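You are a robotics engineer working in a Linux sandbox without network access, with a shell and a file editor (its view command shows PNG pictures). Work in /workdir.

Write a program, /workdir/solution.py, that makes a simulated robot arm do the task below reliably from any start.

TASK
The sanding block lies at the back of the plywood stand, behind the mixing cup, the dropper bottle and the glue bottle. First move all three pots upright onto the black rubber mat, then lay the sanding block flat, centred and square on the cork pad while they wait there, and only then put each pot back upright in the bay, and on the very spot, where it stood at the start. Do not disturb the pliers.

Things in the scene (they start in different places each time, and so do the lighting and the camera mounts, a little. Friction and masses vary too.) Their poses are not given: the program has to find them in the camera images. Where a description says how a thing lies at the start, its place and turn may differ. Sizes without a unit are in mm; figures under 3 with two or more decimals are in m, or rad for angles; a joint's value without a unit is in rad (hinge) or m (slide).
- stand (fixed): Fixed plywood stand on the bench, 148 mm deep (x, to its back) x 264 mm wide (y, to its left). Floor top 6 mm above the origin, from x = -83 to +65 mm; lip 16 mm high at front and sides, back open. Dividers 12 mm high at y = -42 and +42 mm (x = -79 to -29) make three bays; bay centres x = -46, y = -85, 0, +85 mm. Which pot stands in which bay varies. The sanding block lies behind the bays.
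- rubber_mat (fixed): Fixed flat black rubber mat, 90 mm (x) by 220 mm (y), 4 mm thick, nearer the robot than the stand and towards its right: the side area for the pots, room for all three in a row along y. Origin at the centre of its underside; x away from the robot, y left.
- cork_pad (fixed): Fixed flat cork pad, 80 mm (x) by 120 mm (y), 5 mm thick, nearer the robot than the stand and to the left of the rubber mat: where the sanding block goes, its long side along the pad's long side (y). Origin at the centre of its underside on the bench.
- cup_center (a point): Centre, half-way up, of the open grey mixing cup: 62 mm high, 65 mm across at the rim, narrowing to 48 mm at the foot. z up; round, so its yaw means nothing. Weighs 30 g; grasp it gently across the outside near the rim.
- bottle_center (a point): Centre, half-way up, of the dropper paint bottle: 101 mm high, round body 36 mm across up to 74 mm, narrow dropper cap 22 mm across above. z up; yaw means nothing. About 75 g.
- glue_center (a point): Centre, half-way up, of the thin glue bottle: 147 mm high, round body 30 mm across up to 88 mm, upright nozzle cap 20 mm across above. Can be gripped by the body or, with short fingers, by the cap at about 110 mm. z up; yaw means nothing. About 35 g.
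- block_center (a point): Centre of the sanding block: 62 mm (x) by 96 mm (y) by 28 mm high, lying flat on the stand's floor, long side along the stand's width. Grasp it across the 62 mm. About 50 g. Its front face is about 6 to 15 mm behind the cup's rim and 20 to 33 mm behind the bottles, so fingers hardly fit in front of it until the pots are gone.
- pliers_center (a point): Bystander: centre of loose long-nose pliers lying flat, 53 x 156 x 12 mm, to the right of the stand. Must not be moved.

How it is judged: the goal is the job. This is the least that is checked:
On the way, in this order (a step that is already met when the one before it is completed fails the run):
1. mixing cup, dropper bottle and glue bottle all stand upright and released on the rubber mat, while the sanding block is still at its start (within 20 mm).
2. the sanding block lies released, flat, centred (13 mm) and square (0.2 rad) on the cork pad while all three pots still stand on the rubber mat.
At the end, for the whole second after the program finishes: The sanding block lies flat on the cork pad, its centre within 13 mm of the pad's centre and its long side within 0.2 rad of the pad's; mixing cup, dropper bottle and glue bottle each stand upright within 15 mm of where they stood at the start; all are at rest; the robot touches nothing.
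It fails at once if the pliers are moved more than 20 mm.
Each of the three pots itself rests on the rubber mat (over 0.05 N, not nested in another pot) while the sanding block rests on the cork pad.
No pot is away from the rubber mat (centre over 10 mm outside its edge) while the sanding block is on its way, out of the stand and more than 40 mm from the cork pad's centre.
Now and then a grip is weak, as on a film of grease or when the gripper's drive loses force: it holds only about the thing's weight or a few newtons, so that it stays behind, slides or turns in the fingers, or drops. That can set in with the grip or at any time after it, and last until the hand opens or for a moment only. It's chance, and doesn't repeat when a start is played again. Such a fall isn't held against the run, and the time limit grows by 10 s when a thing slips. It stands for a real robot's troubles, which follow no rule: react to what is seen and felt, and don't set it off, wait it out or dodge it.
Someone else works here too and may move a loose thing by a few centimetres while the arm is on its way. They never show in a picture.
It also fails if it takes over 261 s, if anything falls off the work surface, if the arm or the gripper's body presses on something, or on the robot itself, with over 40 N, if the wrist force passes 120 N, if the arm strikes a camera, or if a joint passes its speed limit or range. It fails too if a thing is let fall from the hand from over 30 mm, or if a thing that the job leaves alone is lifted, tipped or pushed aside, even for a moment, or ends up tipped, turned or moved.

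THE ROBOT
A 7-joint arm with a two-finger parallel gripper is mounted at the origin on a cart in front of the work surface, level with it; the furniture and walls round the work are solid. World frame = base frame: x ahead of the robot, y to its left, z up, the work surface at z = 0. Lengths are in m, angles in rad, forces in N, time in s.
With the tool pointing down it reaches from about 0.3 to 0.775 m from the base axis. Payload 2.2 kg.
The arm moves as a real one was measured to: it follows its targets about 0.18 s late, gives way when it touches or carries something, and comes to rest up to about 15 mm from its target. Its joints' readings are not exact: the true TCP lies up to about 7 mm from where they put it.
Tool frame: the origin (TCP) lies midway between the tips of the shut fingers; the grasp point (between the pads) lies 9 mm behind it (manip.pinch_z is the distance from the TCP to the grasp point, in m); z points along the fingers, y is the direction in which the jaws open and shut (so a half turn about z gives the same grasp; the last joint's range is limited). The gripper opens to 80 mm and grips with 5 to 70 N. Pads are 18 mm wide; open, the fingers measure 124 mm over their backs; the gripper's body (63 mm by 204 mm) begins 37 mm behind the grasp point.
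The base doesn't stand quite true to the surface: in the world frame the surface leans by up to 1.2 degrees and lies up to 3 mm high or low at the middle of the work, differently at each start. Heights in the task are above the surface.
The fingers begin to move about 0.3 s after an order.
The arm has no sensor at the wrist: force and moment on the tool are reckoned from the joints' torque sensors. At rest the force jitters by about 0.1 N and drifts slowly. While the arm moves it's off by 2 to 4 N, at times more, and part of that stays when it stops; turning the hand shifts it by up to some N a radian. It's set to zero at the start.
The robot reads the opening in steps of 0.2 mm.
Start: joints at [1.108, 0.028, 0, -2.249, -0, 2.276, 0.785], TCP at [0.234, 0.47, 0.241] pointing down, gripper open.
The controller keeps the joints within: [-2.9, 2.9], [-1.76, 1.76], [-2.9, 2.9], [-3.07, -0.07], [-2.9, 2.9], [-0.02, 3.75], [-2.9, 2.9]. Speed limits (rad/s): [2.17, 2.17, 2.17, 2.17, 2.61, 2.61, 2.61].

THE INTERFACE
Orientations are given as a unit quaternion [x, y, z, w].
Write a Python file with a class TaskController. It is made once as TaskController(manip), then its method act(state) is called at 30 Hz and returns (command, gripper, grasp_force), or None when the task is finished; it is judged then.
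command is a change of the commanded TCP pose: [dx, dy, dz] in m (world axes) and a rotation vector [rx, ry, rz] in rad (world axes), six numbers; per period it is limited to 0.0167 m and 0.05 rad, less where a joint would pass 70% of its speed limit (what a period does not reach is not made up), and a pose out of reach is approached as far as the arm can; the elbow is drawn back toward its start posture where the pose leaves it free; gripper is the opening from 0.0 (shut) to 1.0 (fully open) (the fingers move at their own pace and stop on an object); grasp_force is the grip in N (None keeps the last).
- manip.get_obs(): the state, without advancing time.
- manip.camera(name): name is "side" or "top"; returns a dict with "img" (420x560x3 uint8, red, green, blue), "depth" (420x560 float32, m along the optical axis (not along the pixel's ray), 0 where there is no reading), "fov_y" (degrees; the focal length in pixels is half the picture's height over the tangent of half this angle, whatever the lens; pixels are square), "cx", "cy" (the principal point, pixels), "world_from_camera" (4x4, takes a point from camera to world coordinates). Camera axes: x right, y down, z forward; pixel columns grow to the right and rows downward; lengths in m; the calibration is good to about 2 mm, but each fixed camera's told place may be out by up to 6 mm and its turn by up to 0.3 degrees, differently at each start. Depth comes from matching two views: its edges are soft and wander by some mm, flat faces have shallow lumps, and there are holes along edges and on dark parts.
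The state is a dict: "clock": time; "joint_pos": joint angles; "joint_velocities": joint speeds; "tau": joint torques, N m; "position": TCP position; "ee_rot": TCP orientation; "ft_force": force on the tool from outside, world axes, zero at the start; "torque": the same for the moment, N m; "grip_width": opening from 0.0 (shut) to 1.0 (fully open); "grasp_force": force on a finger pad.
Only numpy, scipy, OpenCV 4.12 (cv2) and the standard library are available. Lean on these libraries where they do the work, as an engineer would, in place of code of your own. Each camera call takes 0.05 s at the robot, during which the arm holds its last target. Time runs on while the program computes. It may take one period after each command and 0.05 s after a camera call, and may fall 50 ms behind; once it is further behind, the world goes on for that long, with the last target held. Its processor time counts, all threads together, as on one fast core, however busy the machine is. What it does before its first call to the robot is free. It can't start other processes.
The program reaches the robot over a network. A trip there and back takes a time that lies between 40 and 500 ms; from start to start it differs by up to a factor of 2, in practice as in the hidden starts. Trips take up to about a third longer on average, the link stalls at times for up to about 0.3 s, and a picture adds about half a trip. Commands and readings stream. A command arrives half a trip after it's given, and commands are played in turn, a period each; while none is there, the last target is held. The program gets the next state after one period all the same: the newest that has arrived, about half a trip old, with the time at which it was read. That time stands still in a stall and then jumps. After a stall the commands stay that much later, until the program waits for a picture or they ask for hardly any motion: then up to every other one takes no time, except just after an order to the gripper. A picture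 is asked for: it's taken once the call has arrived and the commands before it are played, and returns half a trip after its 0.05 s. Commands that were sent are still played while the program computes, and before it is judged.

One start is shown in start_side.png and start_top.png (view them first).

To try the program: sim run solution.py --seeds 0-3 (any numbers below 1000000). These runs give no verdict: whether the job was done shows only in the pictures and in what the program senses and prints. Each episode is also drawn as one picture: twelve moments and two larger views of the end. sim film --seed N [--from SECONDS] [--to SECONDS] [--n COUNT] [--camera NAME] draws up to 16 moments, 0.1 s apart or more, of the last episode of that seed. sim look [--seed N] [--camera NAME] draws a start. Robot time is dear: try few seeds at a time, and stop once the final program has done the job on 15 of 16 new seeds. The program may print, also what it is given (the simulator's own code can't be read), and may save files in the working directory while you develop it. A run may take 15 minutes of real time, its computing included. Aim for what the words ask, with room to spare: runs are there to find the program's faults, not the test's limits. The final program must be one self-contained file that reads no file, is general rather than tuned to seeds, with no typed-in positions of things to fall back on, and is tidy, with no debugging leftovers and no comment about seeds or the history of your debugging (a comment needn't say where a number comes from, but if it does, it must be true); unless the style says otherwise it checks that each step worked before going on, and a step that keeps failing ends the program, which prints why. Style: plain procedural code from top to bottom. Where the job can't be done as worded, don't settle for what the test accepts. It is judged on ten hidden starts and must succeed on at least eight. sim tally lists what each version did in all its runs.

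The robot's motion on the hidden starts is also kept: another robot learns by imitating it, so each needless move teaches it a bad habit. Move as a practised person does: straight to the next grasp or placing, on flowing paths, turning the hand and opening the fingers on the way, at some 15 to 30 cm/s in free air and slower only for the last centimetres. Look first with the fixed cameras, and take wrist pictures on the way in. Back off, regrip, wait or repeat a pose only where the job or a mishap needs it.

View /workdir/start_side.png

View /workdir/start_top.png

```bash
cd /workdir; ls -la; sim --help; sim run --help; sim film --help; sim look --help; nproc; python3 -c "import matplotlib; print('mpl')"
```

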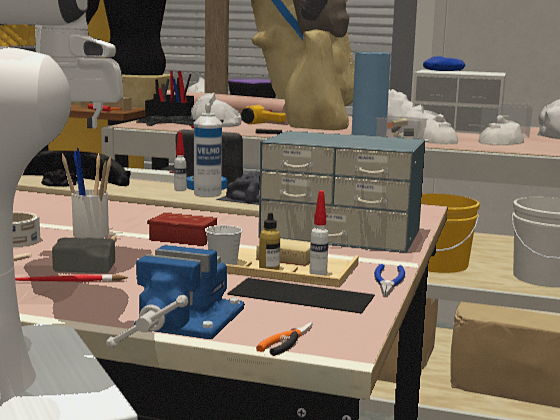

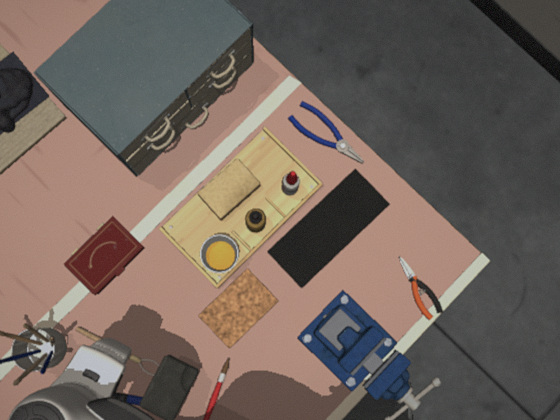

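```text
total 776
drwxr-xr-x  3 agent agent   4096 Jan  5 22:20 .
drwxr-xr-x 23 root  root    4096 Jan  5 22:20 ..
drwxr-xr-x  2 agent agent   4096 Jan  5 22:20 pics
-rw-r--r--  1 agent agent 400382 Jan  1  1970 start_side.png
-rw-r--r--  1 agent agent 380282 Jan  1  1970 start_top.png
usage: sim [-h] {run,look,film,tally} ...

positional arguments:
  {run,look,film,tally}

options:
  -h, --help            show this help message and exit
usage: sim run [-h] [--seeds SEEDS] [--film] program

positional arguments:
  program

options:
  -h, --help     show this help message and exit
  --seeds SEEDS
  --film
usage: sim film [-h] [--seed SEED] [--from START] [--to STOP] [--n N]
                [--camera CAMERA]

options:
  -h, --help       show this help message and exit
  --seed SEED
  --from START
  --to STOP
  --n N
  --camera CAMERA
usage: sim look [-h] [--seed SEED] [--camera CAMERA]

options:
  -h, --help       show this help message and exit
  --seed SEED
  --camera CAMERA
4
Traceback (most recent call last):
  File "<string>", line 1, in <module>
    import matplotlib; print('mpl')
    ^^^^^^^^^^^^^^^^^
ModuleNotFoundError: No module named 'matplotlib'
```

```bash
cd /workdir; mkdir -p data; cat > cap.py <<'E'
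import numpy as np, pickle, time, os
class TaskController:
    def __init__(s, manip):
        s.m=manip
    def act(s, st):
        d={'st':st,'pz':s.m.pinch_z}
        for n in ('top','side'):
            d[n]=[]
            for i in range(3):
                d[n].append(s.m.camera(n)); print(s.m.get_obs()['clock'])
        k=int(abs(d['top'][0]['world_from_camera'][0,3])*1e7)
        print(k,st,s.m.pinch_z,[x for x in dir(s.m) if x[0]!='_'])
        for n in ('top','side'): print({a:b for a,b in d[n][0].items() if a not in('img','depth')})
        pickle.dump(d,open(f'data/{k}.pkl','wb'))
        return None
E
time sim run cap.py --seeds 0-7; ls data pics
```

```text
seed 0: ran (6.12 s)
  peaks (forces smoothed over 0.04 s; joint_speed as a share of its limit): {'wrist_N': 0.03, 'joint_speed': 0.0}
  printed:
    0.55
    1.3667
    2.1583
    2.975
    3.775
    4.575
    3553042 {'clock': 0.0, 'joint_pos': array([ 1.10789524e+00,  2.66859606e-02,  1.09344890e-04, -2.24792983e+00,
           -3.59393568e-07,  2.27616297e+00,  7.85409132e-01]), 'joint_velocities': array([-0.00183391, -0.00015936, -0.00136835,  0.0001023 ,  0.00098031,
            0.0022898 ,  0.00023845]), 'tau': array([ -0.17549297, -29.12191929,  -0.11513414,  20.5934483 ,
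             0.4727391 ,   2.19632469,   0.22082987]), 'position': array([0.2345557 , 0.47011732, 0.24201904]), 'ee_rot': array([ 8.50428636e-01,  5.26089855e-01,  6.57184343e-04, -4.08110920e-04]), 'ft_force': array([0., 0., 0.]), 'torque': array([-0.00156379, -0.00101152, -0.00235219]), 'grasp_force': 0.0, 'grip_width': 1.0002484472049689} 0.0088 ['MotionError', 'camera', 'get_obs', 'pinch_z']
    {'fov_y': 29.71808606262192, 'cx': 273.82764355387525, 'cy': 202.9578716856787, 'world_from_camera': array([[ 2.62755121e-03, -9.89611943e-01,  1.43740386e-01,
             3.55304214e-01],
           [-9.99956055e-01, -1.30661337e-03,  9.28337254e-03,
             2.17993169e-01],
           [-8.99912323e-03, -1.43758461e-01, -9.89571888e-01,
             1.38002916e+00],
           [ 0.00000000e+00,  0.00000000e+00,  0.00000000e+00,
             1.00000000e+00]])}
    {'fov_y': 29.80706692948265, 'cx': 282.5769104352654, 'cy': 218.95748892284013, 'world_from_camera': array([[ 0.86936368, -0.13351514,  0.47579459, -0.09643595],
           [-0.49332937, -0.1782537 ,  0.85138226, -0.91505982],
           [-0.02886028, -0.97488426, -0.22083423,  0.3702833 ],
           [ 0.        ,  0.        ,  0.        ,  1.        ]])}
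seed 1: ran (6.14 s)
  peaks (forces smoothed over 0.04 s; joint_speed as a share of its limit): {'wrist_N': 0.06, 'joint_speed': 0.0}
  printed:
    0.5583
    1.3667
    2.175
    2.9833
    3.7917
    4.5917
    3773567 {'clock': 0.0, 'joint_pos': array([ 1.10790113e+00,  2.66999005e-02,  1.01080876e-04, -2.24793140e+00,
            1.51125165e-06,  2.27618084e+00,  7.85397601e-01]), 'joint_velocities': array([-0.0015446 ,  0.00085225,  0.00210895,  0.00110133,  0.00066926,
            0.00128818,  0.00097427]), 'tau': array([ -0.45814155, -28.69373863,  -0.3806079 ,  20.80679577,
             0.50246876,   2.23732493,   0.22001443]), 'position': array([0.23455755, 0.47011865, 0.24201261]), 'ee_rot': array([ 8.50426546e-01,  5.26093233e-01,  6.57872146e-04, -4.09239192e-04]), 'ft_force': array([0., 0., 0.]), 'torque': array([ 0.00232116, -0.00531071,  0.00157123]), 'grasp_force': 0.0, 'grip_width': 1.0002484472049689} 0.0088 ['MotionError', 'camera', 'get_obs', 'pinch_z']
    {'fov_y': 29.71808606262192, 'cx': 273.82764355387525, 'cy': 202.9578716856787, 'world_from_camera': array([[-0.01909785, -0.99447323,  0.10323884,  0.37735674],
           [-0.99980075,  0.0183957 , -0.00774913,  0.22416887],
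           [ 0.00580715, -0.10336626, -0.99462641,  1.37533098],
           [ 0.        ,  0.        ,  0.        ,  1.        ]])}
    {'fov_y': 29.80706692948265, 'cx': 282.5769104352654, 'cy': 218.95748892284013, 'world_from_camera': array([[ 0.8738992 , -0.15235187,  0.46161574, -0.07220432],
           [-0.48549232, -0.22579726,  0.84457848, -0.90542977],
           [-0.02444154, -0.96218736, -0.2712897 ,  0.41433324],
           [ 0.        ,  0.        ,  0.        ,  1.        ]])}
seed 2: ran (6.14 s)
  peaks (forces smoothed over 0.04 s; joint_speed as a share of its limit): {'wrist_N': 0.05, 'joint_speed': 0.0}
  printed:
    0.55
    1.3583
    2.1667
    2.975
    3.775
    4.5917
    3359447 {'clock': 0.0, 'joint_pos': array([ 1.10790898e+00,  2.66889249e-02,  1.05023944e-04, -2.24793151e+00,
           -5.05023445e-06,  2.27618201e+00,  7.85401377e-01]), 'joint_velocities': array([ 0.00118922,  0.00063632,  0.00139801, -0.00107383,  0.00149287,
            0.00039065,  0.00040854]), 'tau': array([ -0.10554357, -29.21189035,  -0.0696004 ,  20.54897496,
             0.47644276,   2.19024272,   0.19693171]), 'position': array([0.23455318, 0.47012218, 0.24201843]), 'ee_rot': array([ 8.50423316e-01,  5.26098444e-01,  6.64274551e-04, -4.10329132e-04]), 'ft_force': array([0., 0., 0.]), 'torque': array([ 0.00058458,  0.00304978, -0.00166102]), 'grasp_force': 0.0, 'grip_width': 1.0002484472049689} 0.0088 ['MotionError', 'camera', 'get_obs', 'pinch_z']
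    {'fov_y': 29.71808606262192, 'cx': 273.82764355387525, 'cy': 202.9578716856787, 'world_from_camera': array([[-0.02914463, -0.98920062,  0.14364092,  0.3359448 ],
           [-0.99935752,  0.03183477,  0.0164652 ,  0.19570049],
           [-0.02086016, -0.14306876, -0.98949289,  1.40014516],
           [ 0.        ,  0.        ,  0.        ,  1.        ]])}
    {'fov_y': 29.80706692948265, 'cx': 282.5769104352654, 'cy': 218.95748892284013, 'world_from_camera': array([[ 0.87734265, -0.12239353,  0.46399321, -0.07526987],
           [-0.47934004, -0.17833746,  0.85931885, -0.91632471],
           [-0.02242769, -0.9763276 , -0.21513118,  0.37981723],
           [ 0.        ,  0.        ,  0.        ,  1.        ]])}
seed 3: ran (4.36 s)
  peaks (forces smoothed over 0.04 s; joint_speed as a share of its limit): {'wrist_N': 0.06, 'joint_speed': 0.0}
  printed:
    0.3583
    0.8667
    1.375
    1.8917
    2.4
    2.9083
    3284596 {'clock': 0.0, 'joint_pos': array([ 1.10789198e+00,  2.66864788e-02,  4.09240192e-05, -2.24793396e+00,
            9.60332958e-06,  2.27617414e+00,  7.85403234e-01]), 'joint_velocities': array([ 3.03431972e-04,  1.46945375e-03, -3.16234486e-05, -1.64851119e-03,
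           -2.72524242e-04, -1.54221036e-03,  2.25878531e-04]), 'tau': array([  0.46113887, -29.20013883,   0.47386801,  20.52671804,
             0.47034973,   2.20182621,   0.22392742]), 'position': array([0.23458888, 0.47010158, 0.24201796]), 'ee_rot': array([ 8.50447628e-01,  5.26059149e-01,  6.58453751e-04, -4.12250090e-04]), 'ft_force': array([0., 0., 0.]), 'torque': array([-0.00154483, -0.0021476 , -0.00328405]), 'grasp_force': 0.0, 'grip_width': 1.0002484472049689} 0.0088 ['MotionError', 'camera', 'get_obs', 'pinch_z']
    {'fov_y': 29.71808606262192, 'cx': 273.82764355387525, 'cy': 202.9578716856787, 'world_from_camera': array([[-0.01227794, -0.98910256,  0.14671527,  0.32845963],
           [-0.99987244,  0.01364342,  0.00830433,  0.2066899 ],
           [-0.01021553, -0.14659459, -0.98914391,  1.39028168],
           [ 0.        ,  0.        ,  0.        ,  1.        ]])}
    {'fov_y': 29.80706692948265, 'cx': 282.5769104352654, 'cy': 218.95748892284013, 'world_from_camera': array([[ 0.87526993, -0.07512604,  0.4777642 , -0.10455889],
           [-0.48160582, -0.22578225,  0.8468047 , -0.91559494],
           [ 0.04425359, -0.97127671, -0.23380155,  0.37344748],
           [ 0.        ,  0.        ,  0.        ,  1.        ]])}
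seed 4: ran (6.15 s)
  peaks (forces smoothed over 0.04 s; joint_speed as a share of its limit): {'wrist_N': 0.04, 'joint_speed': 0.0}
  printed:
    0.5583
    1.3667
    2.1667
    2.975
    3.7917
    4.6
    3729044 {'clock': 0.0, 'joint_pos': array([ 1.10790249e+00,  2.67001889e-02,  1.03168100e-04, -2.24792235e+00,
            2.91437678e-06,  2.27617728e+00,  7.85390536e-01]), 'joint_velocities': array([-5.61522065e-04, -1.27220451e-03, -1.21979662e-03, -9.73057939e-04,
            2.14665954e-04, -4.57428956e-04,  2.34444165e-05]), 'tau': array([ -0.29512507, -28.73350515,  -0.25616671,  20.78591906,
             0.47662942,   2.25940699,   0.19092291]), 'position': array([0.23455706, 0.47012208, 0.24201608]), 'ee_rot': array([ 8.50424018e-01,  5.26097316e-01,  6.59788533e-04, -4.11084352e-04]), 'ft_force': array([0., 0., 0.]), 'torque': array([ 0.00609986, -0.00438117,  0.00655055]), 'grasp_force': 0.0, 'grip_width': 1.0002484472049689} 0.0088 ['MotionError', 'camera', 'get_obs', 'pinch_z']
    {'fov_y': 29.71808606262192, 'cx': 273.82764355387525, 'cy': 202.9578716856787, 'world_from_camera': array([[-0.03261101, -0.99040326,  0.13430525,  0.37290448],
           [-0.99943469,  0.0312151 , -0.01248683,  0.22570962],
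           [ 0.00817465, -0.13463654, -0.99086133,  1.374227  ],
           [ 0.        ,  0.        ,  0.        ,  1.        ]])}
    {'fov_y': 29.80706692948265, 'cx': 282.5769104352654, 'cy': 218.95748892284013, 'world_from_camera': array([[ 0.8702916 , -0.11217697,  0.47959238, -0.08511548],
           [-0.49238475, -0.22234544,  0.84149852, -0.90315427],
           [ 0.01223843, -0.96849307, -0.2487396 ,  0.41792891],
           [ 0.        ,  0.        ,  0.        ,  1.        ]])}
seed 5: ran (5.57 s)
  peaks (forces smoothed over 0.04 s; joint_speed as a share of its limit): {'wrist_N': 0.04, 'joint_speed': 0.0}
  printed:
    0.4917
    1.2
    1.9167
    2.625
    3.3333
    4.05
    3317339 {'clock': 0.0, 'joint_pos': array([ 1.10790361e+00,  2.66820782e-02,  1.01526906e-04, -2.24794102e+00,
            4.09608246e-06,  2.27616569e+00,  7.85388958e-01]), 'joint_velocities': array([-0.00089576, -0.00117747,  0.00057496, -0.00029417,  0.00080481,
           -0.00258126, -0.00119194]), 'tau': array([ -0.2324361 , -29.26095925,  -0.18606272,  20.5045818 ,
             0.46265659,   2.18270838,   0.23007863]), 'position': array([0.23455342, 0.47011446, 0.24201645]), 'ee_rot': array([ 8.50423945e-01,  5.26097442e-01,  6.54394614e-04, -4.08249095e-04]), 'ft_force': array([0., 0., 0.]), 'torque': array([-0.00051551,  0.00137985,  0.00221192]), 'grasp_force': 0.0, 'grip_width': 1.0002484472049689} 0.0088 ['MotionError', 'camera', 'get_obs', 'pinch_z']
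    {'fov_y': 29.71808606262192, 'cx': 273.82764355387525, 'cy': 202.9578716856787, 'world_from_camera': array([[-0.01972752, -0.98830694,  0.15119596,  0.33173392],
           [-0.99967808,  0.02191138,  0.01279135,  0.19701485],
           [-0.0159547 , -0.15089495, -0.98842104,  1.39840775],
           [ 0.        ,  0.        ,  0.        ,  1.        ]])}
    {'fov_y': 29.80706692948265, 'cx': 282.5769104352654, 'cy': 218.95748892284013, 'world_from_camera': array([[ 0.8862684 , -0.12736149,  0.44531717, -0.06788807],
           [-0.4622502 , -0.18258896,  0.86774767, -0.92257784],
           [-0.02920764, -0.97490529, -0.2206957 ,  0.3688674 ],
           [ 0.        ,  0.        ,  0.        ,  1.        ]])}
seed 6: ran (5.33 s)
  peaks (forces smoothed over 0.04 s; joint_speed as a share of its limit): {'wrist_N': 0.03, 'joint_speed': 0.0}
  printed:
    0.4667
    1.1417
    1.8167
    2.4833
    3.1583
    3.825
    3589905 {'clock': 0.0, 'joint_pos': array([ 1.10789493e+00,  2.66906910e-02,  1.01368845e-04, -2.24793001e+00,
           -6.99249592e-06,  2.27618377e+00,  7.85398931e-01]), 'joint_velocities': array([ 1.23380245e-04, -6.43223084e-04, -5.44662337e-04,  2.07176555e-04,
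            4.67990892e-04, -2.43616064e-04, -1.60606564e-05]), 'tau': array([ -0.42793196, -28.8096311 ,  -0.38414836,  20.73166997,
             0.46222749,   2.23265156,   0.20469895]), 'position': array([0.23456207, 0.47011867, 0.24201831]), 'ee_rot': array([ 8.50426998e-01,  5.26092491e-01,  6.65327012e-04, -4.10043716e-04]), 'ft_force': array([0., 0., 0.]), 'torque': array([0.00268359, 0.00097659, 0.00124467]), 'grasp_force': 0.0, 'grip_width': 1.0002484472049689} 0.0088 ['MotionError', 'camera', 'get_obs', 'pinch_z']
    {'fov_y': 29.71808606262192, 'cx': 273.82764355387525, 'cy': 202.9578716856787, 'world_from_camera': array([[ 0.02367207, -0.9921638 ,  0.12268097,  0.35899057],
           [-0.99970564, -0.0228401 ,  0.00818365,  0.19745209],
           [-0.00531747, -0.12283858, -0.99241242,  1.40519077],
           [ 0.        ,  0.        ,  0.        ,  1.        ]])}
    {'fov_y': 29.80706692948265, 'cx': 282.5769104352654, 'cy': 218.95748892284013, 'world_from_camera': array([[ 0.87813125, -0.12670158,  0.46133742, -0.08788299],
           [-0.47834275, -0.21521472,  0.85139347, -0.91735106],
           [-0.0085863 , -0.96831262, -0.24959355,  0.41153401],
           [ 0.        ,  0.        ,  0.        ,  1.        ]])}
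seed 7: ran (5.6 s)
  peaks (forces smoothed over 0.04 s; joint_speed as a share of its limit): {'wrist_N': 0.04, 'joint_speed': 0.0}
  printed:
    0.4917
    1.2083
    1.9167
    2.6417
    3.3667
    4.0833
    3430886 {'clock': 0.0, 'joint_pos': array([ 1.10789687e+00,  2.66857423e-02,  9.32004726e-05, -2.24794478e+00,
            2.88054344e-06,  2.27616558e+00,  7.85398833e-01]), 'joint_velocities': array([ 0.00010743,  0.00012846,  0.00152019, -0.00118118,  0.00075509,
            0.00101442, -0.00076511]), 'tau': array([  0.06881182, -29.32959462,   0.04181023,  20.52333489,
             0.46097865,   2.15619698,   0.22255153]), 'position': array([0.2345598 , 0.47010917, 0.24201289]), 'ee_rot': array([ 8.50430301e-01,  5.26087173e-01,  6.51498695e-04, -4.05780388e-04]), 'ft_force': array([0., 0., 0.]), 'torque': array([-0.00327579,  0.00219375,  0.005943  ]), 'grasp_force': 0.0, 'grip_width': 1.0002484472049689} 0.0088 ['MotionError', 'camera', 'get_obs', 'pinch_z']
    {'fov_y': 29.71808606262192, 'cx': 273.82764355387525, 'cy': 202.9578716856787, 'world_from_camera': array([[-0.01582938, -0.99055011,  0.1362348 ,  0.34308867],
           [-0.99983364,  0.01444626, -0.0111352 ,  0.20934997],
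           [ 0.00906189, -0.1363884 , -0.990614  ,  1.36917493],
           [ 0.        ,  0.        ,  0.        ,  1.        ]])}
    {'fov_y': 29.80706692948265, 'cx': 282.5769104352654, 'cy': 218.95748892284013, 'world_from_camera': array([[ 0.88049363, -0.07700474,  0.46776194, -0.0981731 ],
           [-0.47357207, -0.18754245,  0.8605564 , -0.935783  ],
           [ 0.0214583 , -0.97923343, -0.20159722,  0.35107034],
           [ 0.        ,  0.        ,  0.        ,  1.        ]])}
8 run
data:
3284596.pkl
3317339.pkl
3359447.pkl
3430886.pkl
3553042.pkl
3589905.pkl
3729044.pkl
3773567.pkl

pics:

real	0m14.714s
user	0m0.024s
sys	0m0.000s
```

```bash
cd /workdir; i=0; for k in 3553042 3773567 3359447 3284596 3729044 3317339 3589905 3430886; do mv data/$k.pkl data/s$i.pkl; i=$((i+1)); done
cat > v.py <<'E'
import numpy as np, pickle, cv2
def load(i): return pickle.load(open(f'data/s{i}.pkl','rb'))
def cloud(c):
    f=210/np.tan(np.radians(c['fov_y'])/2); v,u=np.mgrid[:420,:560]; d=c['depth']
    P=np.stack([(u-c['cx'])/f*d,(v-c['cy'])/f*d,d],-1); T=c['world_from_camera']
    P=P@T[:3,:3].T+T[:3,3]; P[d<=0]=np.nan; return P
def col(z,lo,hi):
    o=cv2.applyColorMap(np.uint8(np.clip(np.nan_to_num((z-lo)/(hi-lo)),0,1)*255),cv2.COLORMAP_TURBO); o[np.isnan(z)]=0; return o
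if __name__=='__main__':
    D=[load(i) for i in range(8)]
    for n in('top','side'):
        ims=[d[n][0]['img'][...,::-1] for d in D]+[D[0][n][1]['img'][...,::-1]]
        cv2.imwrite(f'pics/all_{n}.png',np.vstack([np.hstack(ims[i:i+3]) for i in (0,3,6)]))
    rows=[]
    for n,sl in(('top',np.s_[80:370,130:430]),('side',np.s_[110:400,140:440])):
        c=D[0][n][0]
        rows.append(np.hstack([cv2.resize(x[sl],None,fx=3,fy=3,interpolation=cv2.INTER_NEAREST) for x in (c['img'][...,::-1],col(cloud(c)[...,2],-.02,.15))]))
    cv2.imwrite('pics/z.png',np.vstack(rows))
E
python3 v.py
```

View /workdir/pics/all_top.png

View /workdir/pics/all_side.png

View /workdir/pics/z.png

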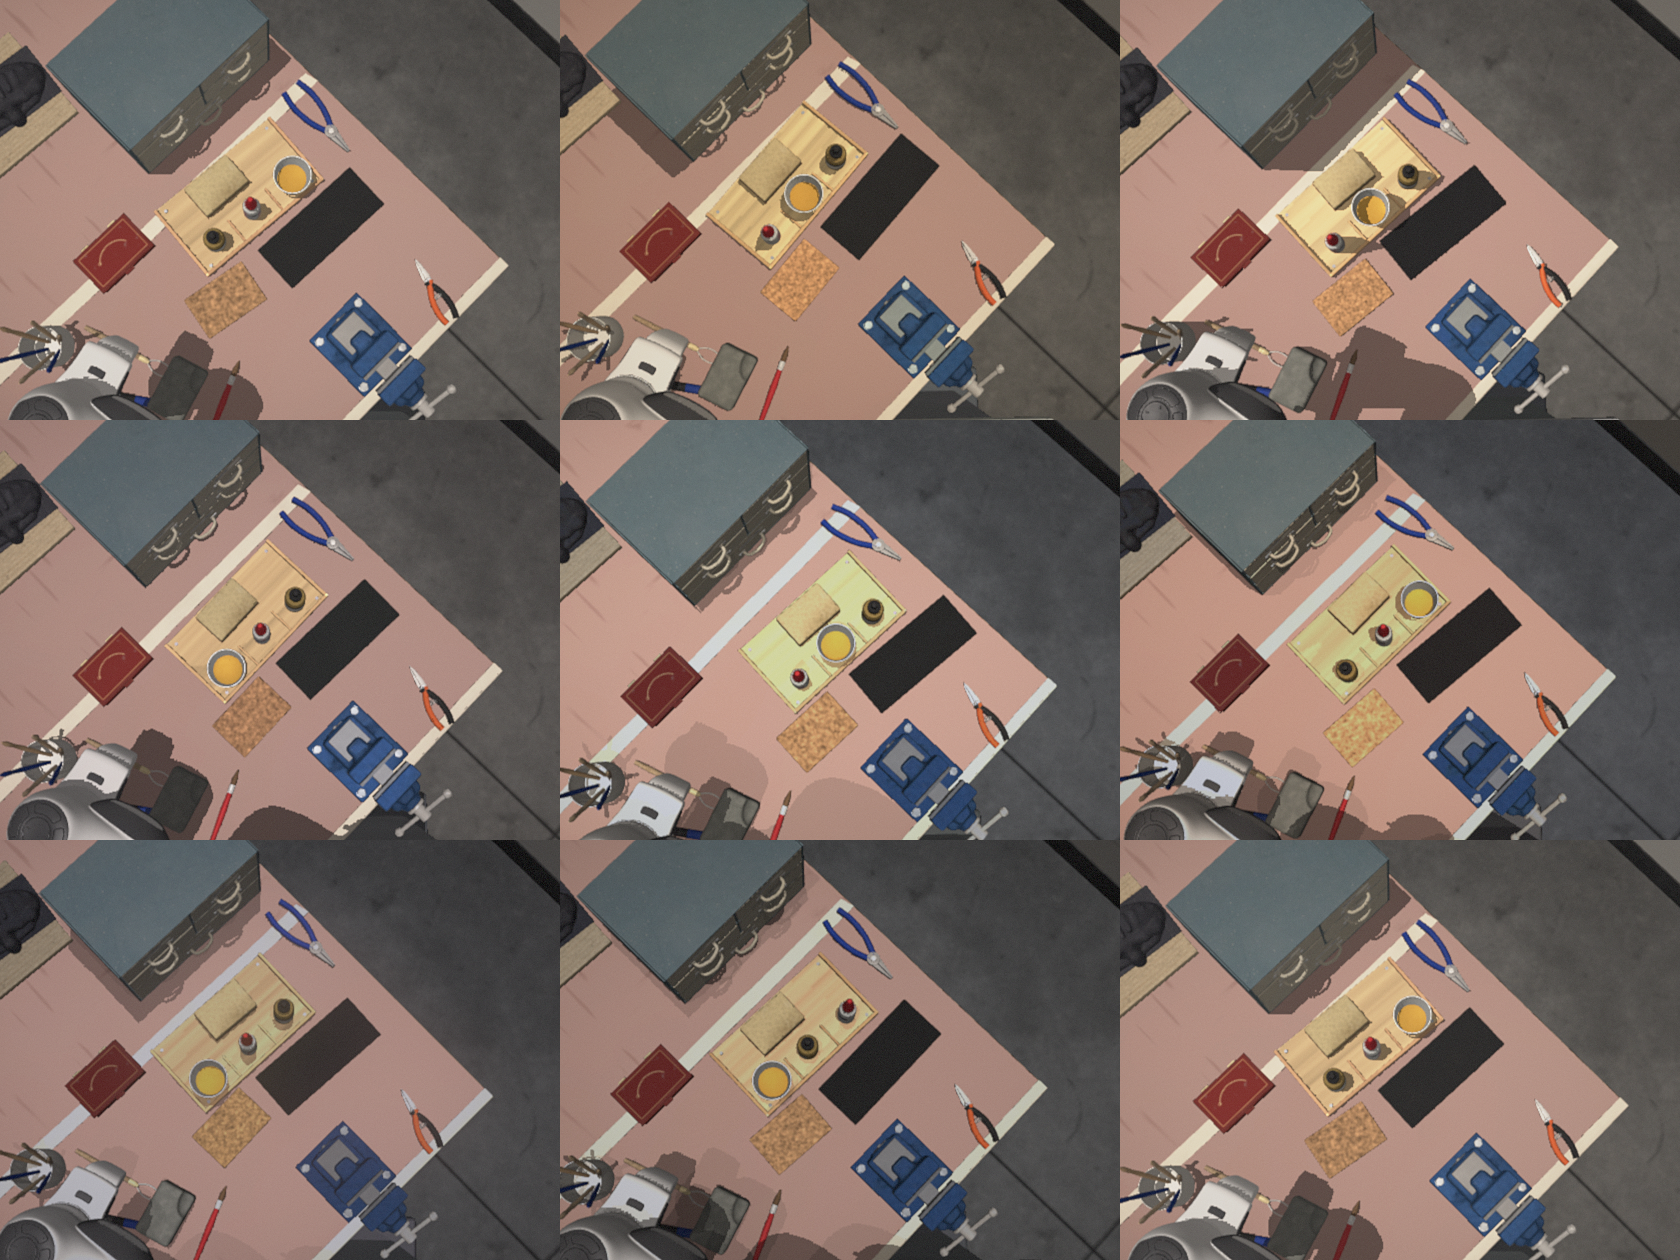

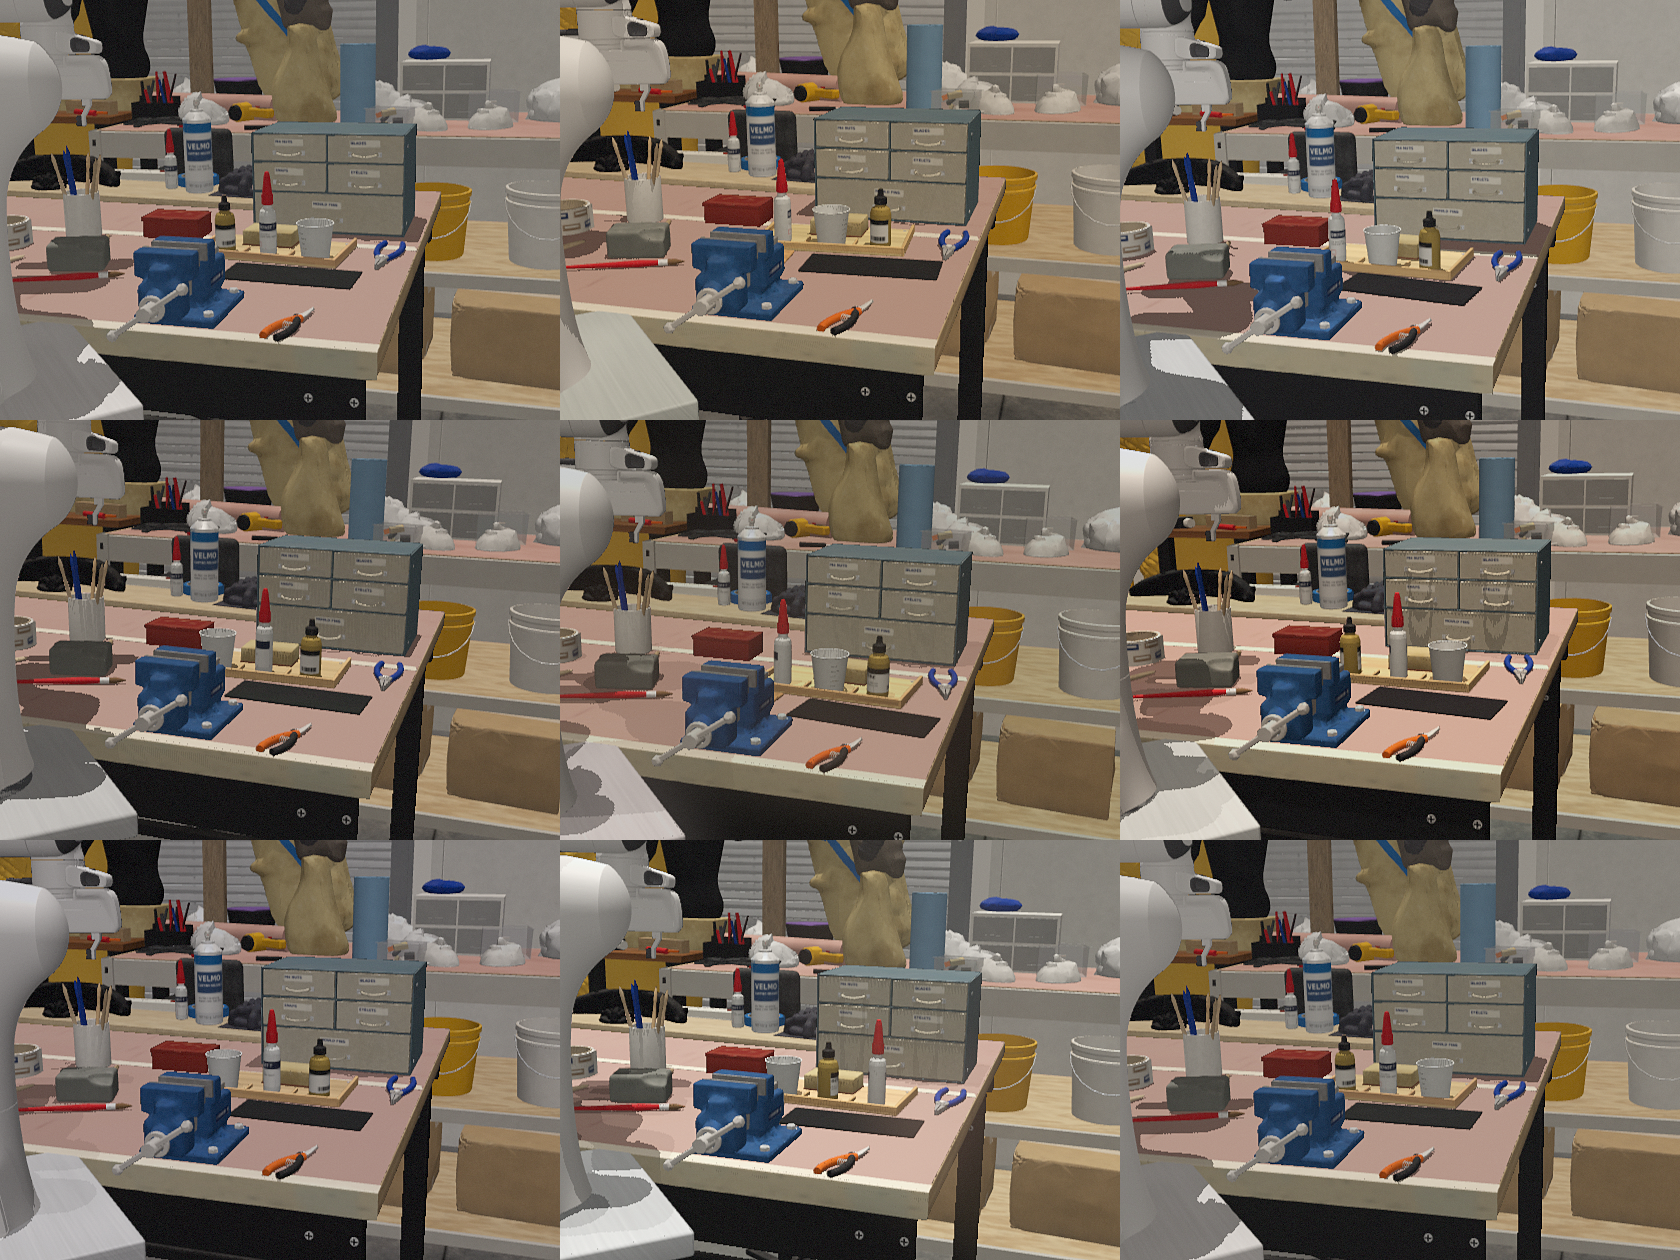

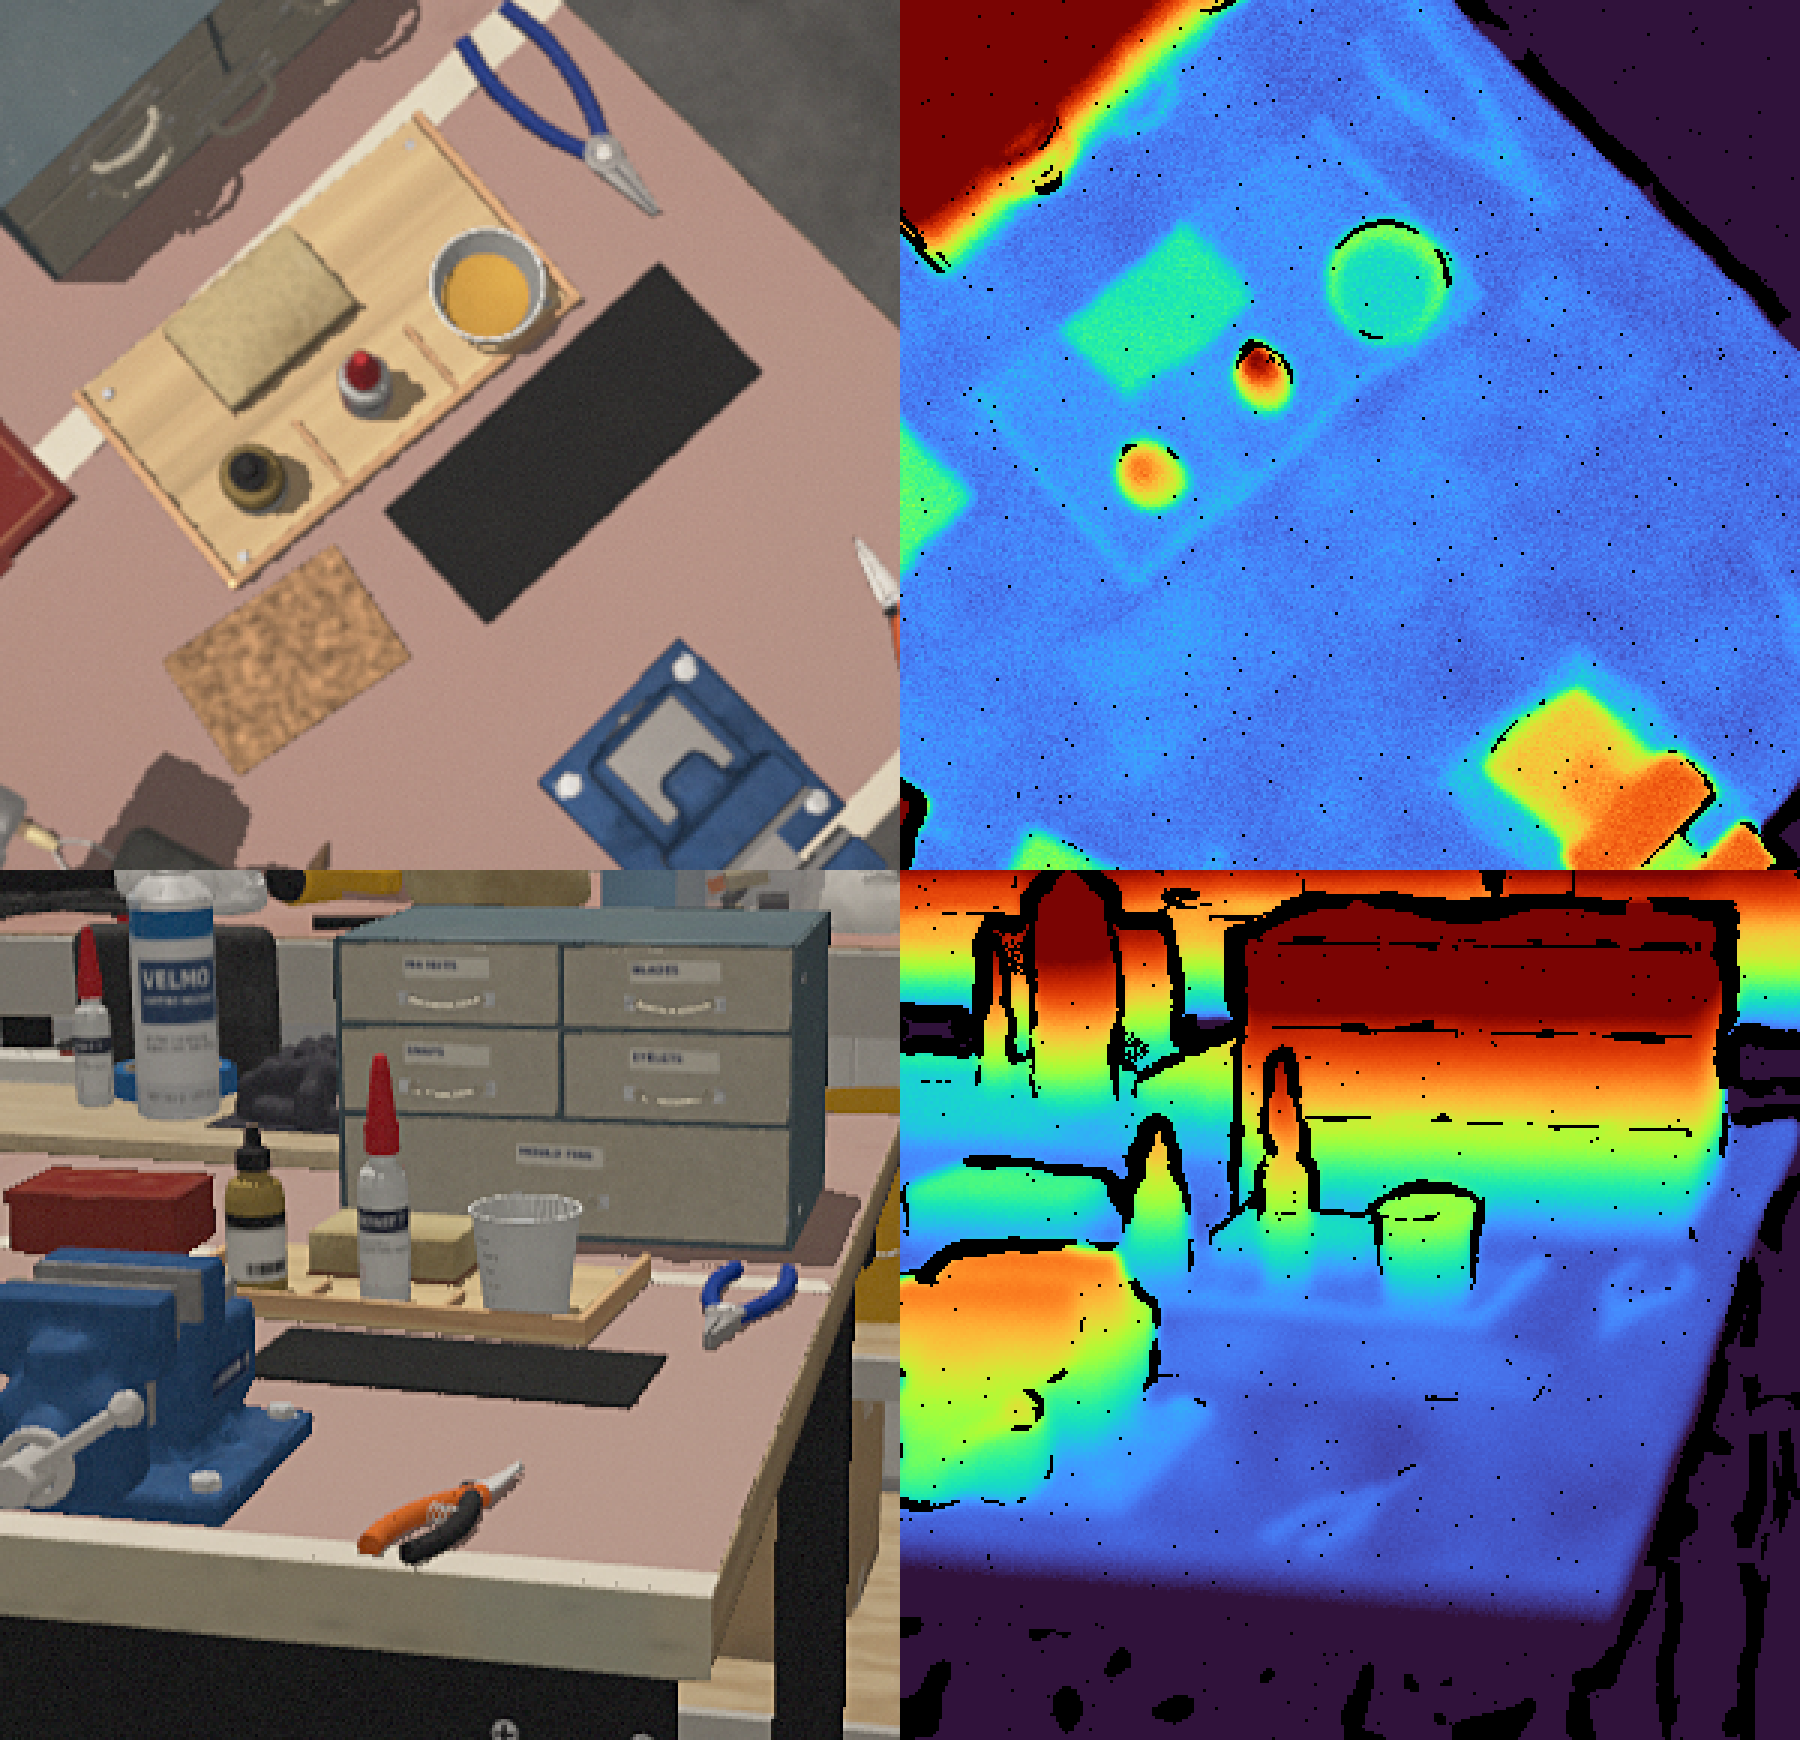

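```bash
cd /workdir; cat > o.py <<'E'
from v import *
out=[]
for i in (0,2):
    c=load(i)['top'][0]; f=210/np.tan(np.radians(c['fov_y'])/2)
    X,Y=np.meshgrid(np.arange(.9,.1,-.001),np.arange(.7,-.1,-.001),indexing='ij')
    T=np.linalg.inv(c['world_from_camera']); P=np.stack([X,Y,0*X],-1)@T[:3,:3].T+T[:3,3]
    im=cv2.remap(c['img'][...,::-1].copy(),np.float32(P[...,0]/P[...,2]*f+c['cx']),np.float32(P[...,1]/P[...,2]*f+c['cy']),1)
    for k in range(0,800,100):
        im[k,:]=255; im[:,k]=255
        cv2.putText(im,'x%.1f'%(.9-k/1000),(2,k+12),0,.45,(0,255,0)); cv2.putText(im,'y%.1f'%(.7-k/1000),(k+2,790),0,.45,(0,255,0))
    out.append(im)
cv2.imwrite('pics/o.png',np.hstack(out))
for i in range(8):
    d=load(i)
    for n in('top','side'):
      for c in d[n][:2]:
        P=cloud(c).reshape(-1,3); P=P[np.isfinite(P[:,0])]; P=P[(np.hypot(P[:,0]-.48,P[:,1]-.2)<.3)&(abs(P[:,2])<.03)]
        A=np.c_[P[:,:2]-[.5,.25],np.ones(len(P))]; w=np.array([0,0,np.median(P[:,2])])
        for t in(.01,.006,.004,.004,.003):
            k=abs(A@w-P[:,2])<t; w=np.linalg.lstsq(A[k],P[k,2],rcond=None)[0]
        print(i,n,np.round(w*1000,1),end=' ')
    a,b=d['top'][0]['depth'],d['top'][1]['depth']; e=np.where((a>0)&(b>0),a-b,0)[280:330,270:310]; print(e.std(),cv2.blur(e,(7,7)).std())
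E
python3 o.py
```

View /workdir/pics/o.png

```text
0 top [ 1.1 13.1  7.3] 0 top [ 0.9 13.   7.2] 0 side [-0.5 22.5  3. ] 0 side [-2.  20.3  2.4] 0.00413257 0.0008212462
1 top [-15.    2.4  -2.9] 1 top [-14.2   3.2  -2.8] 1 side [-15.1  10.1   0.9] 1 side [-15.1   8.5   0.7] 0.0039570723 0.000941633
2 top [ 8.4 16.8  8.5] 2 top [ 8.2 16.5  8.5] 2 side [ 9.9 21.9  6.1] 2 side [12.  24.8  6.6] 0.0042617205 0.0010549604
3 top [18.4  0.6  0. ] 3 top [18.7  1.2 -0.1] 3 side [22.6  5.9 -5. ] 3 side [21.8  8.8 -4.1] 0.004325165 0.0014385886
4 top [-11.2  -5.5   1.3] 4 top [-11.3  -4.8   1.1] 4 side [-11.4   5.7   4.3] 4 side [-9.2  6.7  4.6] 0.0043399283 0.0016173838
5 top [-0.4 15.7  3. ] 5 top [-0.1 16.   3.1] 5 side [ 2.1 27.   7.8] 5 side [ 3.1 27.1  7.4] 0.004243888 0.0014078704
6 top [-9.6 -0.1  2.2] 6 top [-11.    0.2   2.3] 6 side [-6.2 11.4  8.4] 6 side [-7.8  7.   7.5] 0.0042311708 0.0011525709
7 top [16.1 17.2  1.7] 7 top [15.9 16.5  1.8] 7 side [ 5.  27.9  4.1] 7 side [ 8.4 25.7  4.5] 0.0042043533 0.0012275828
```

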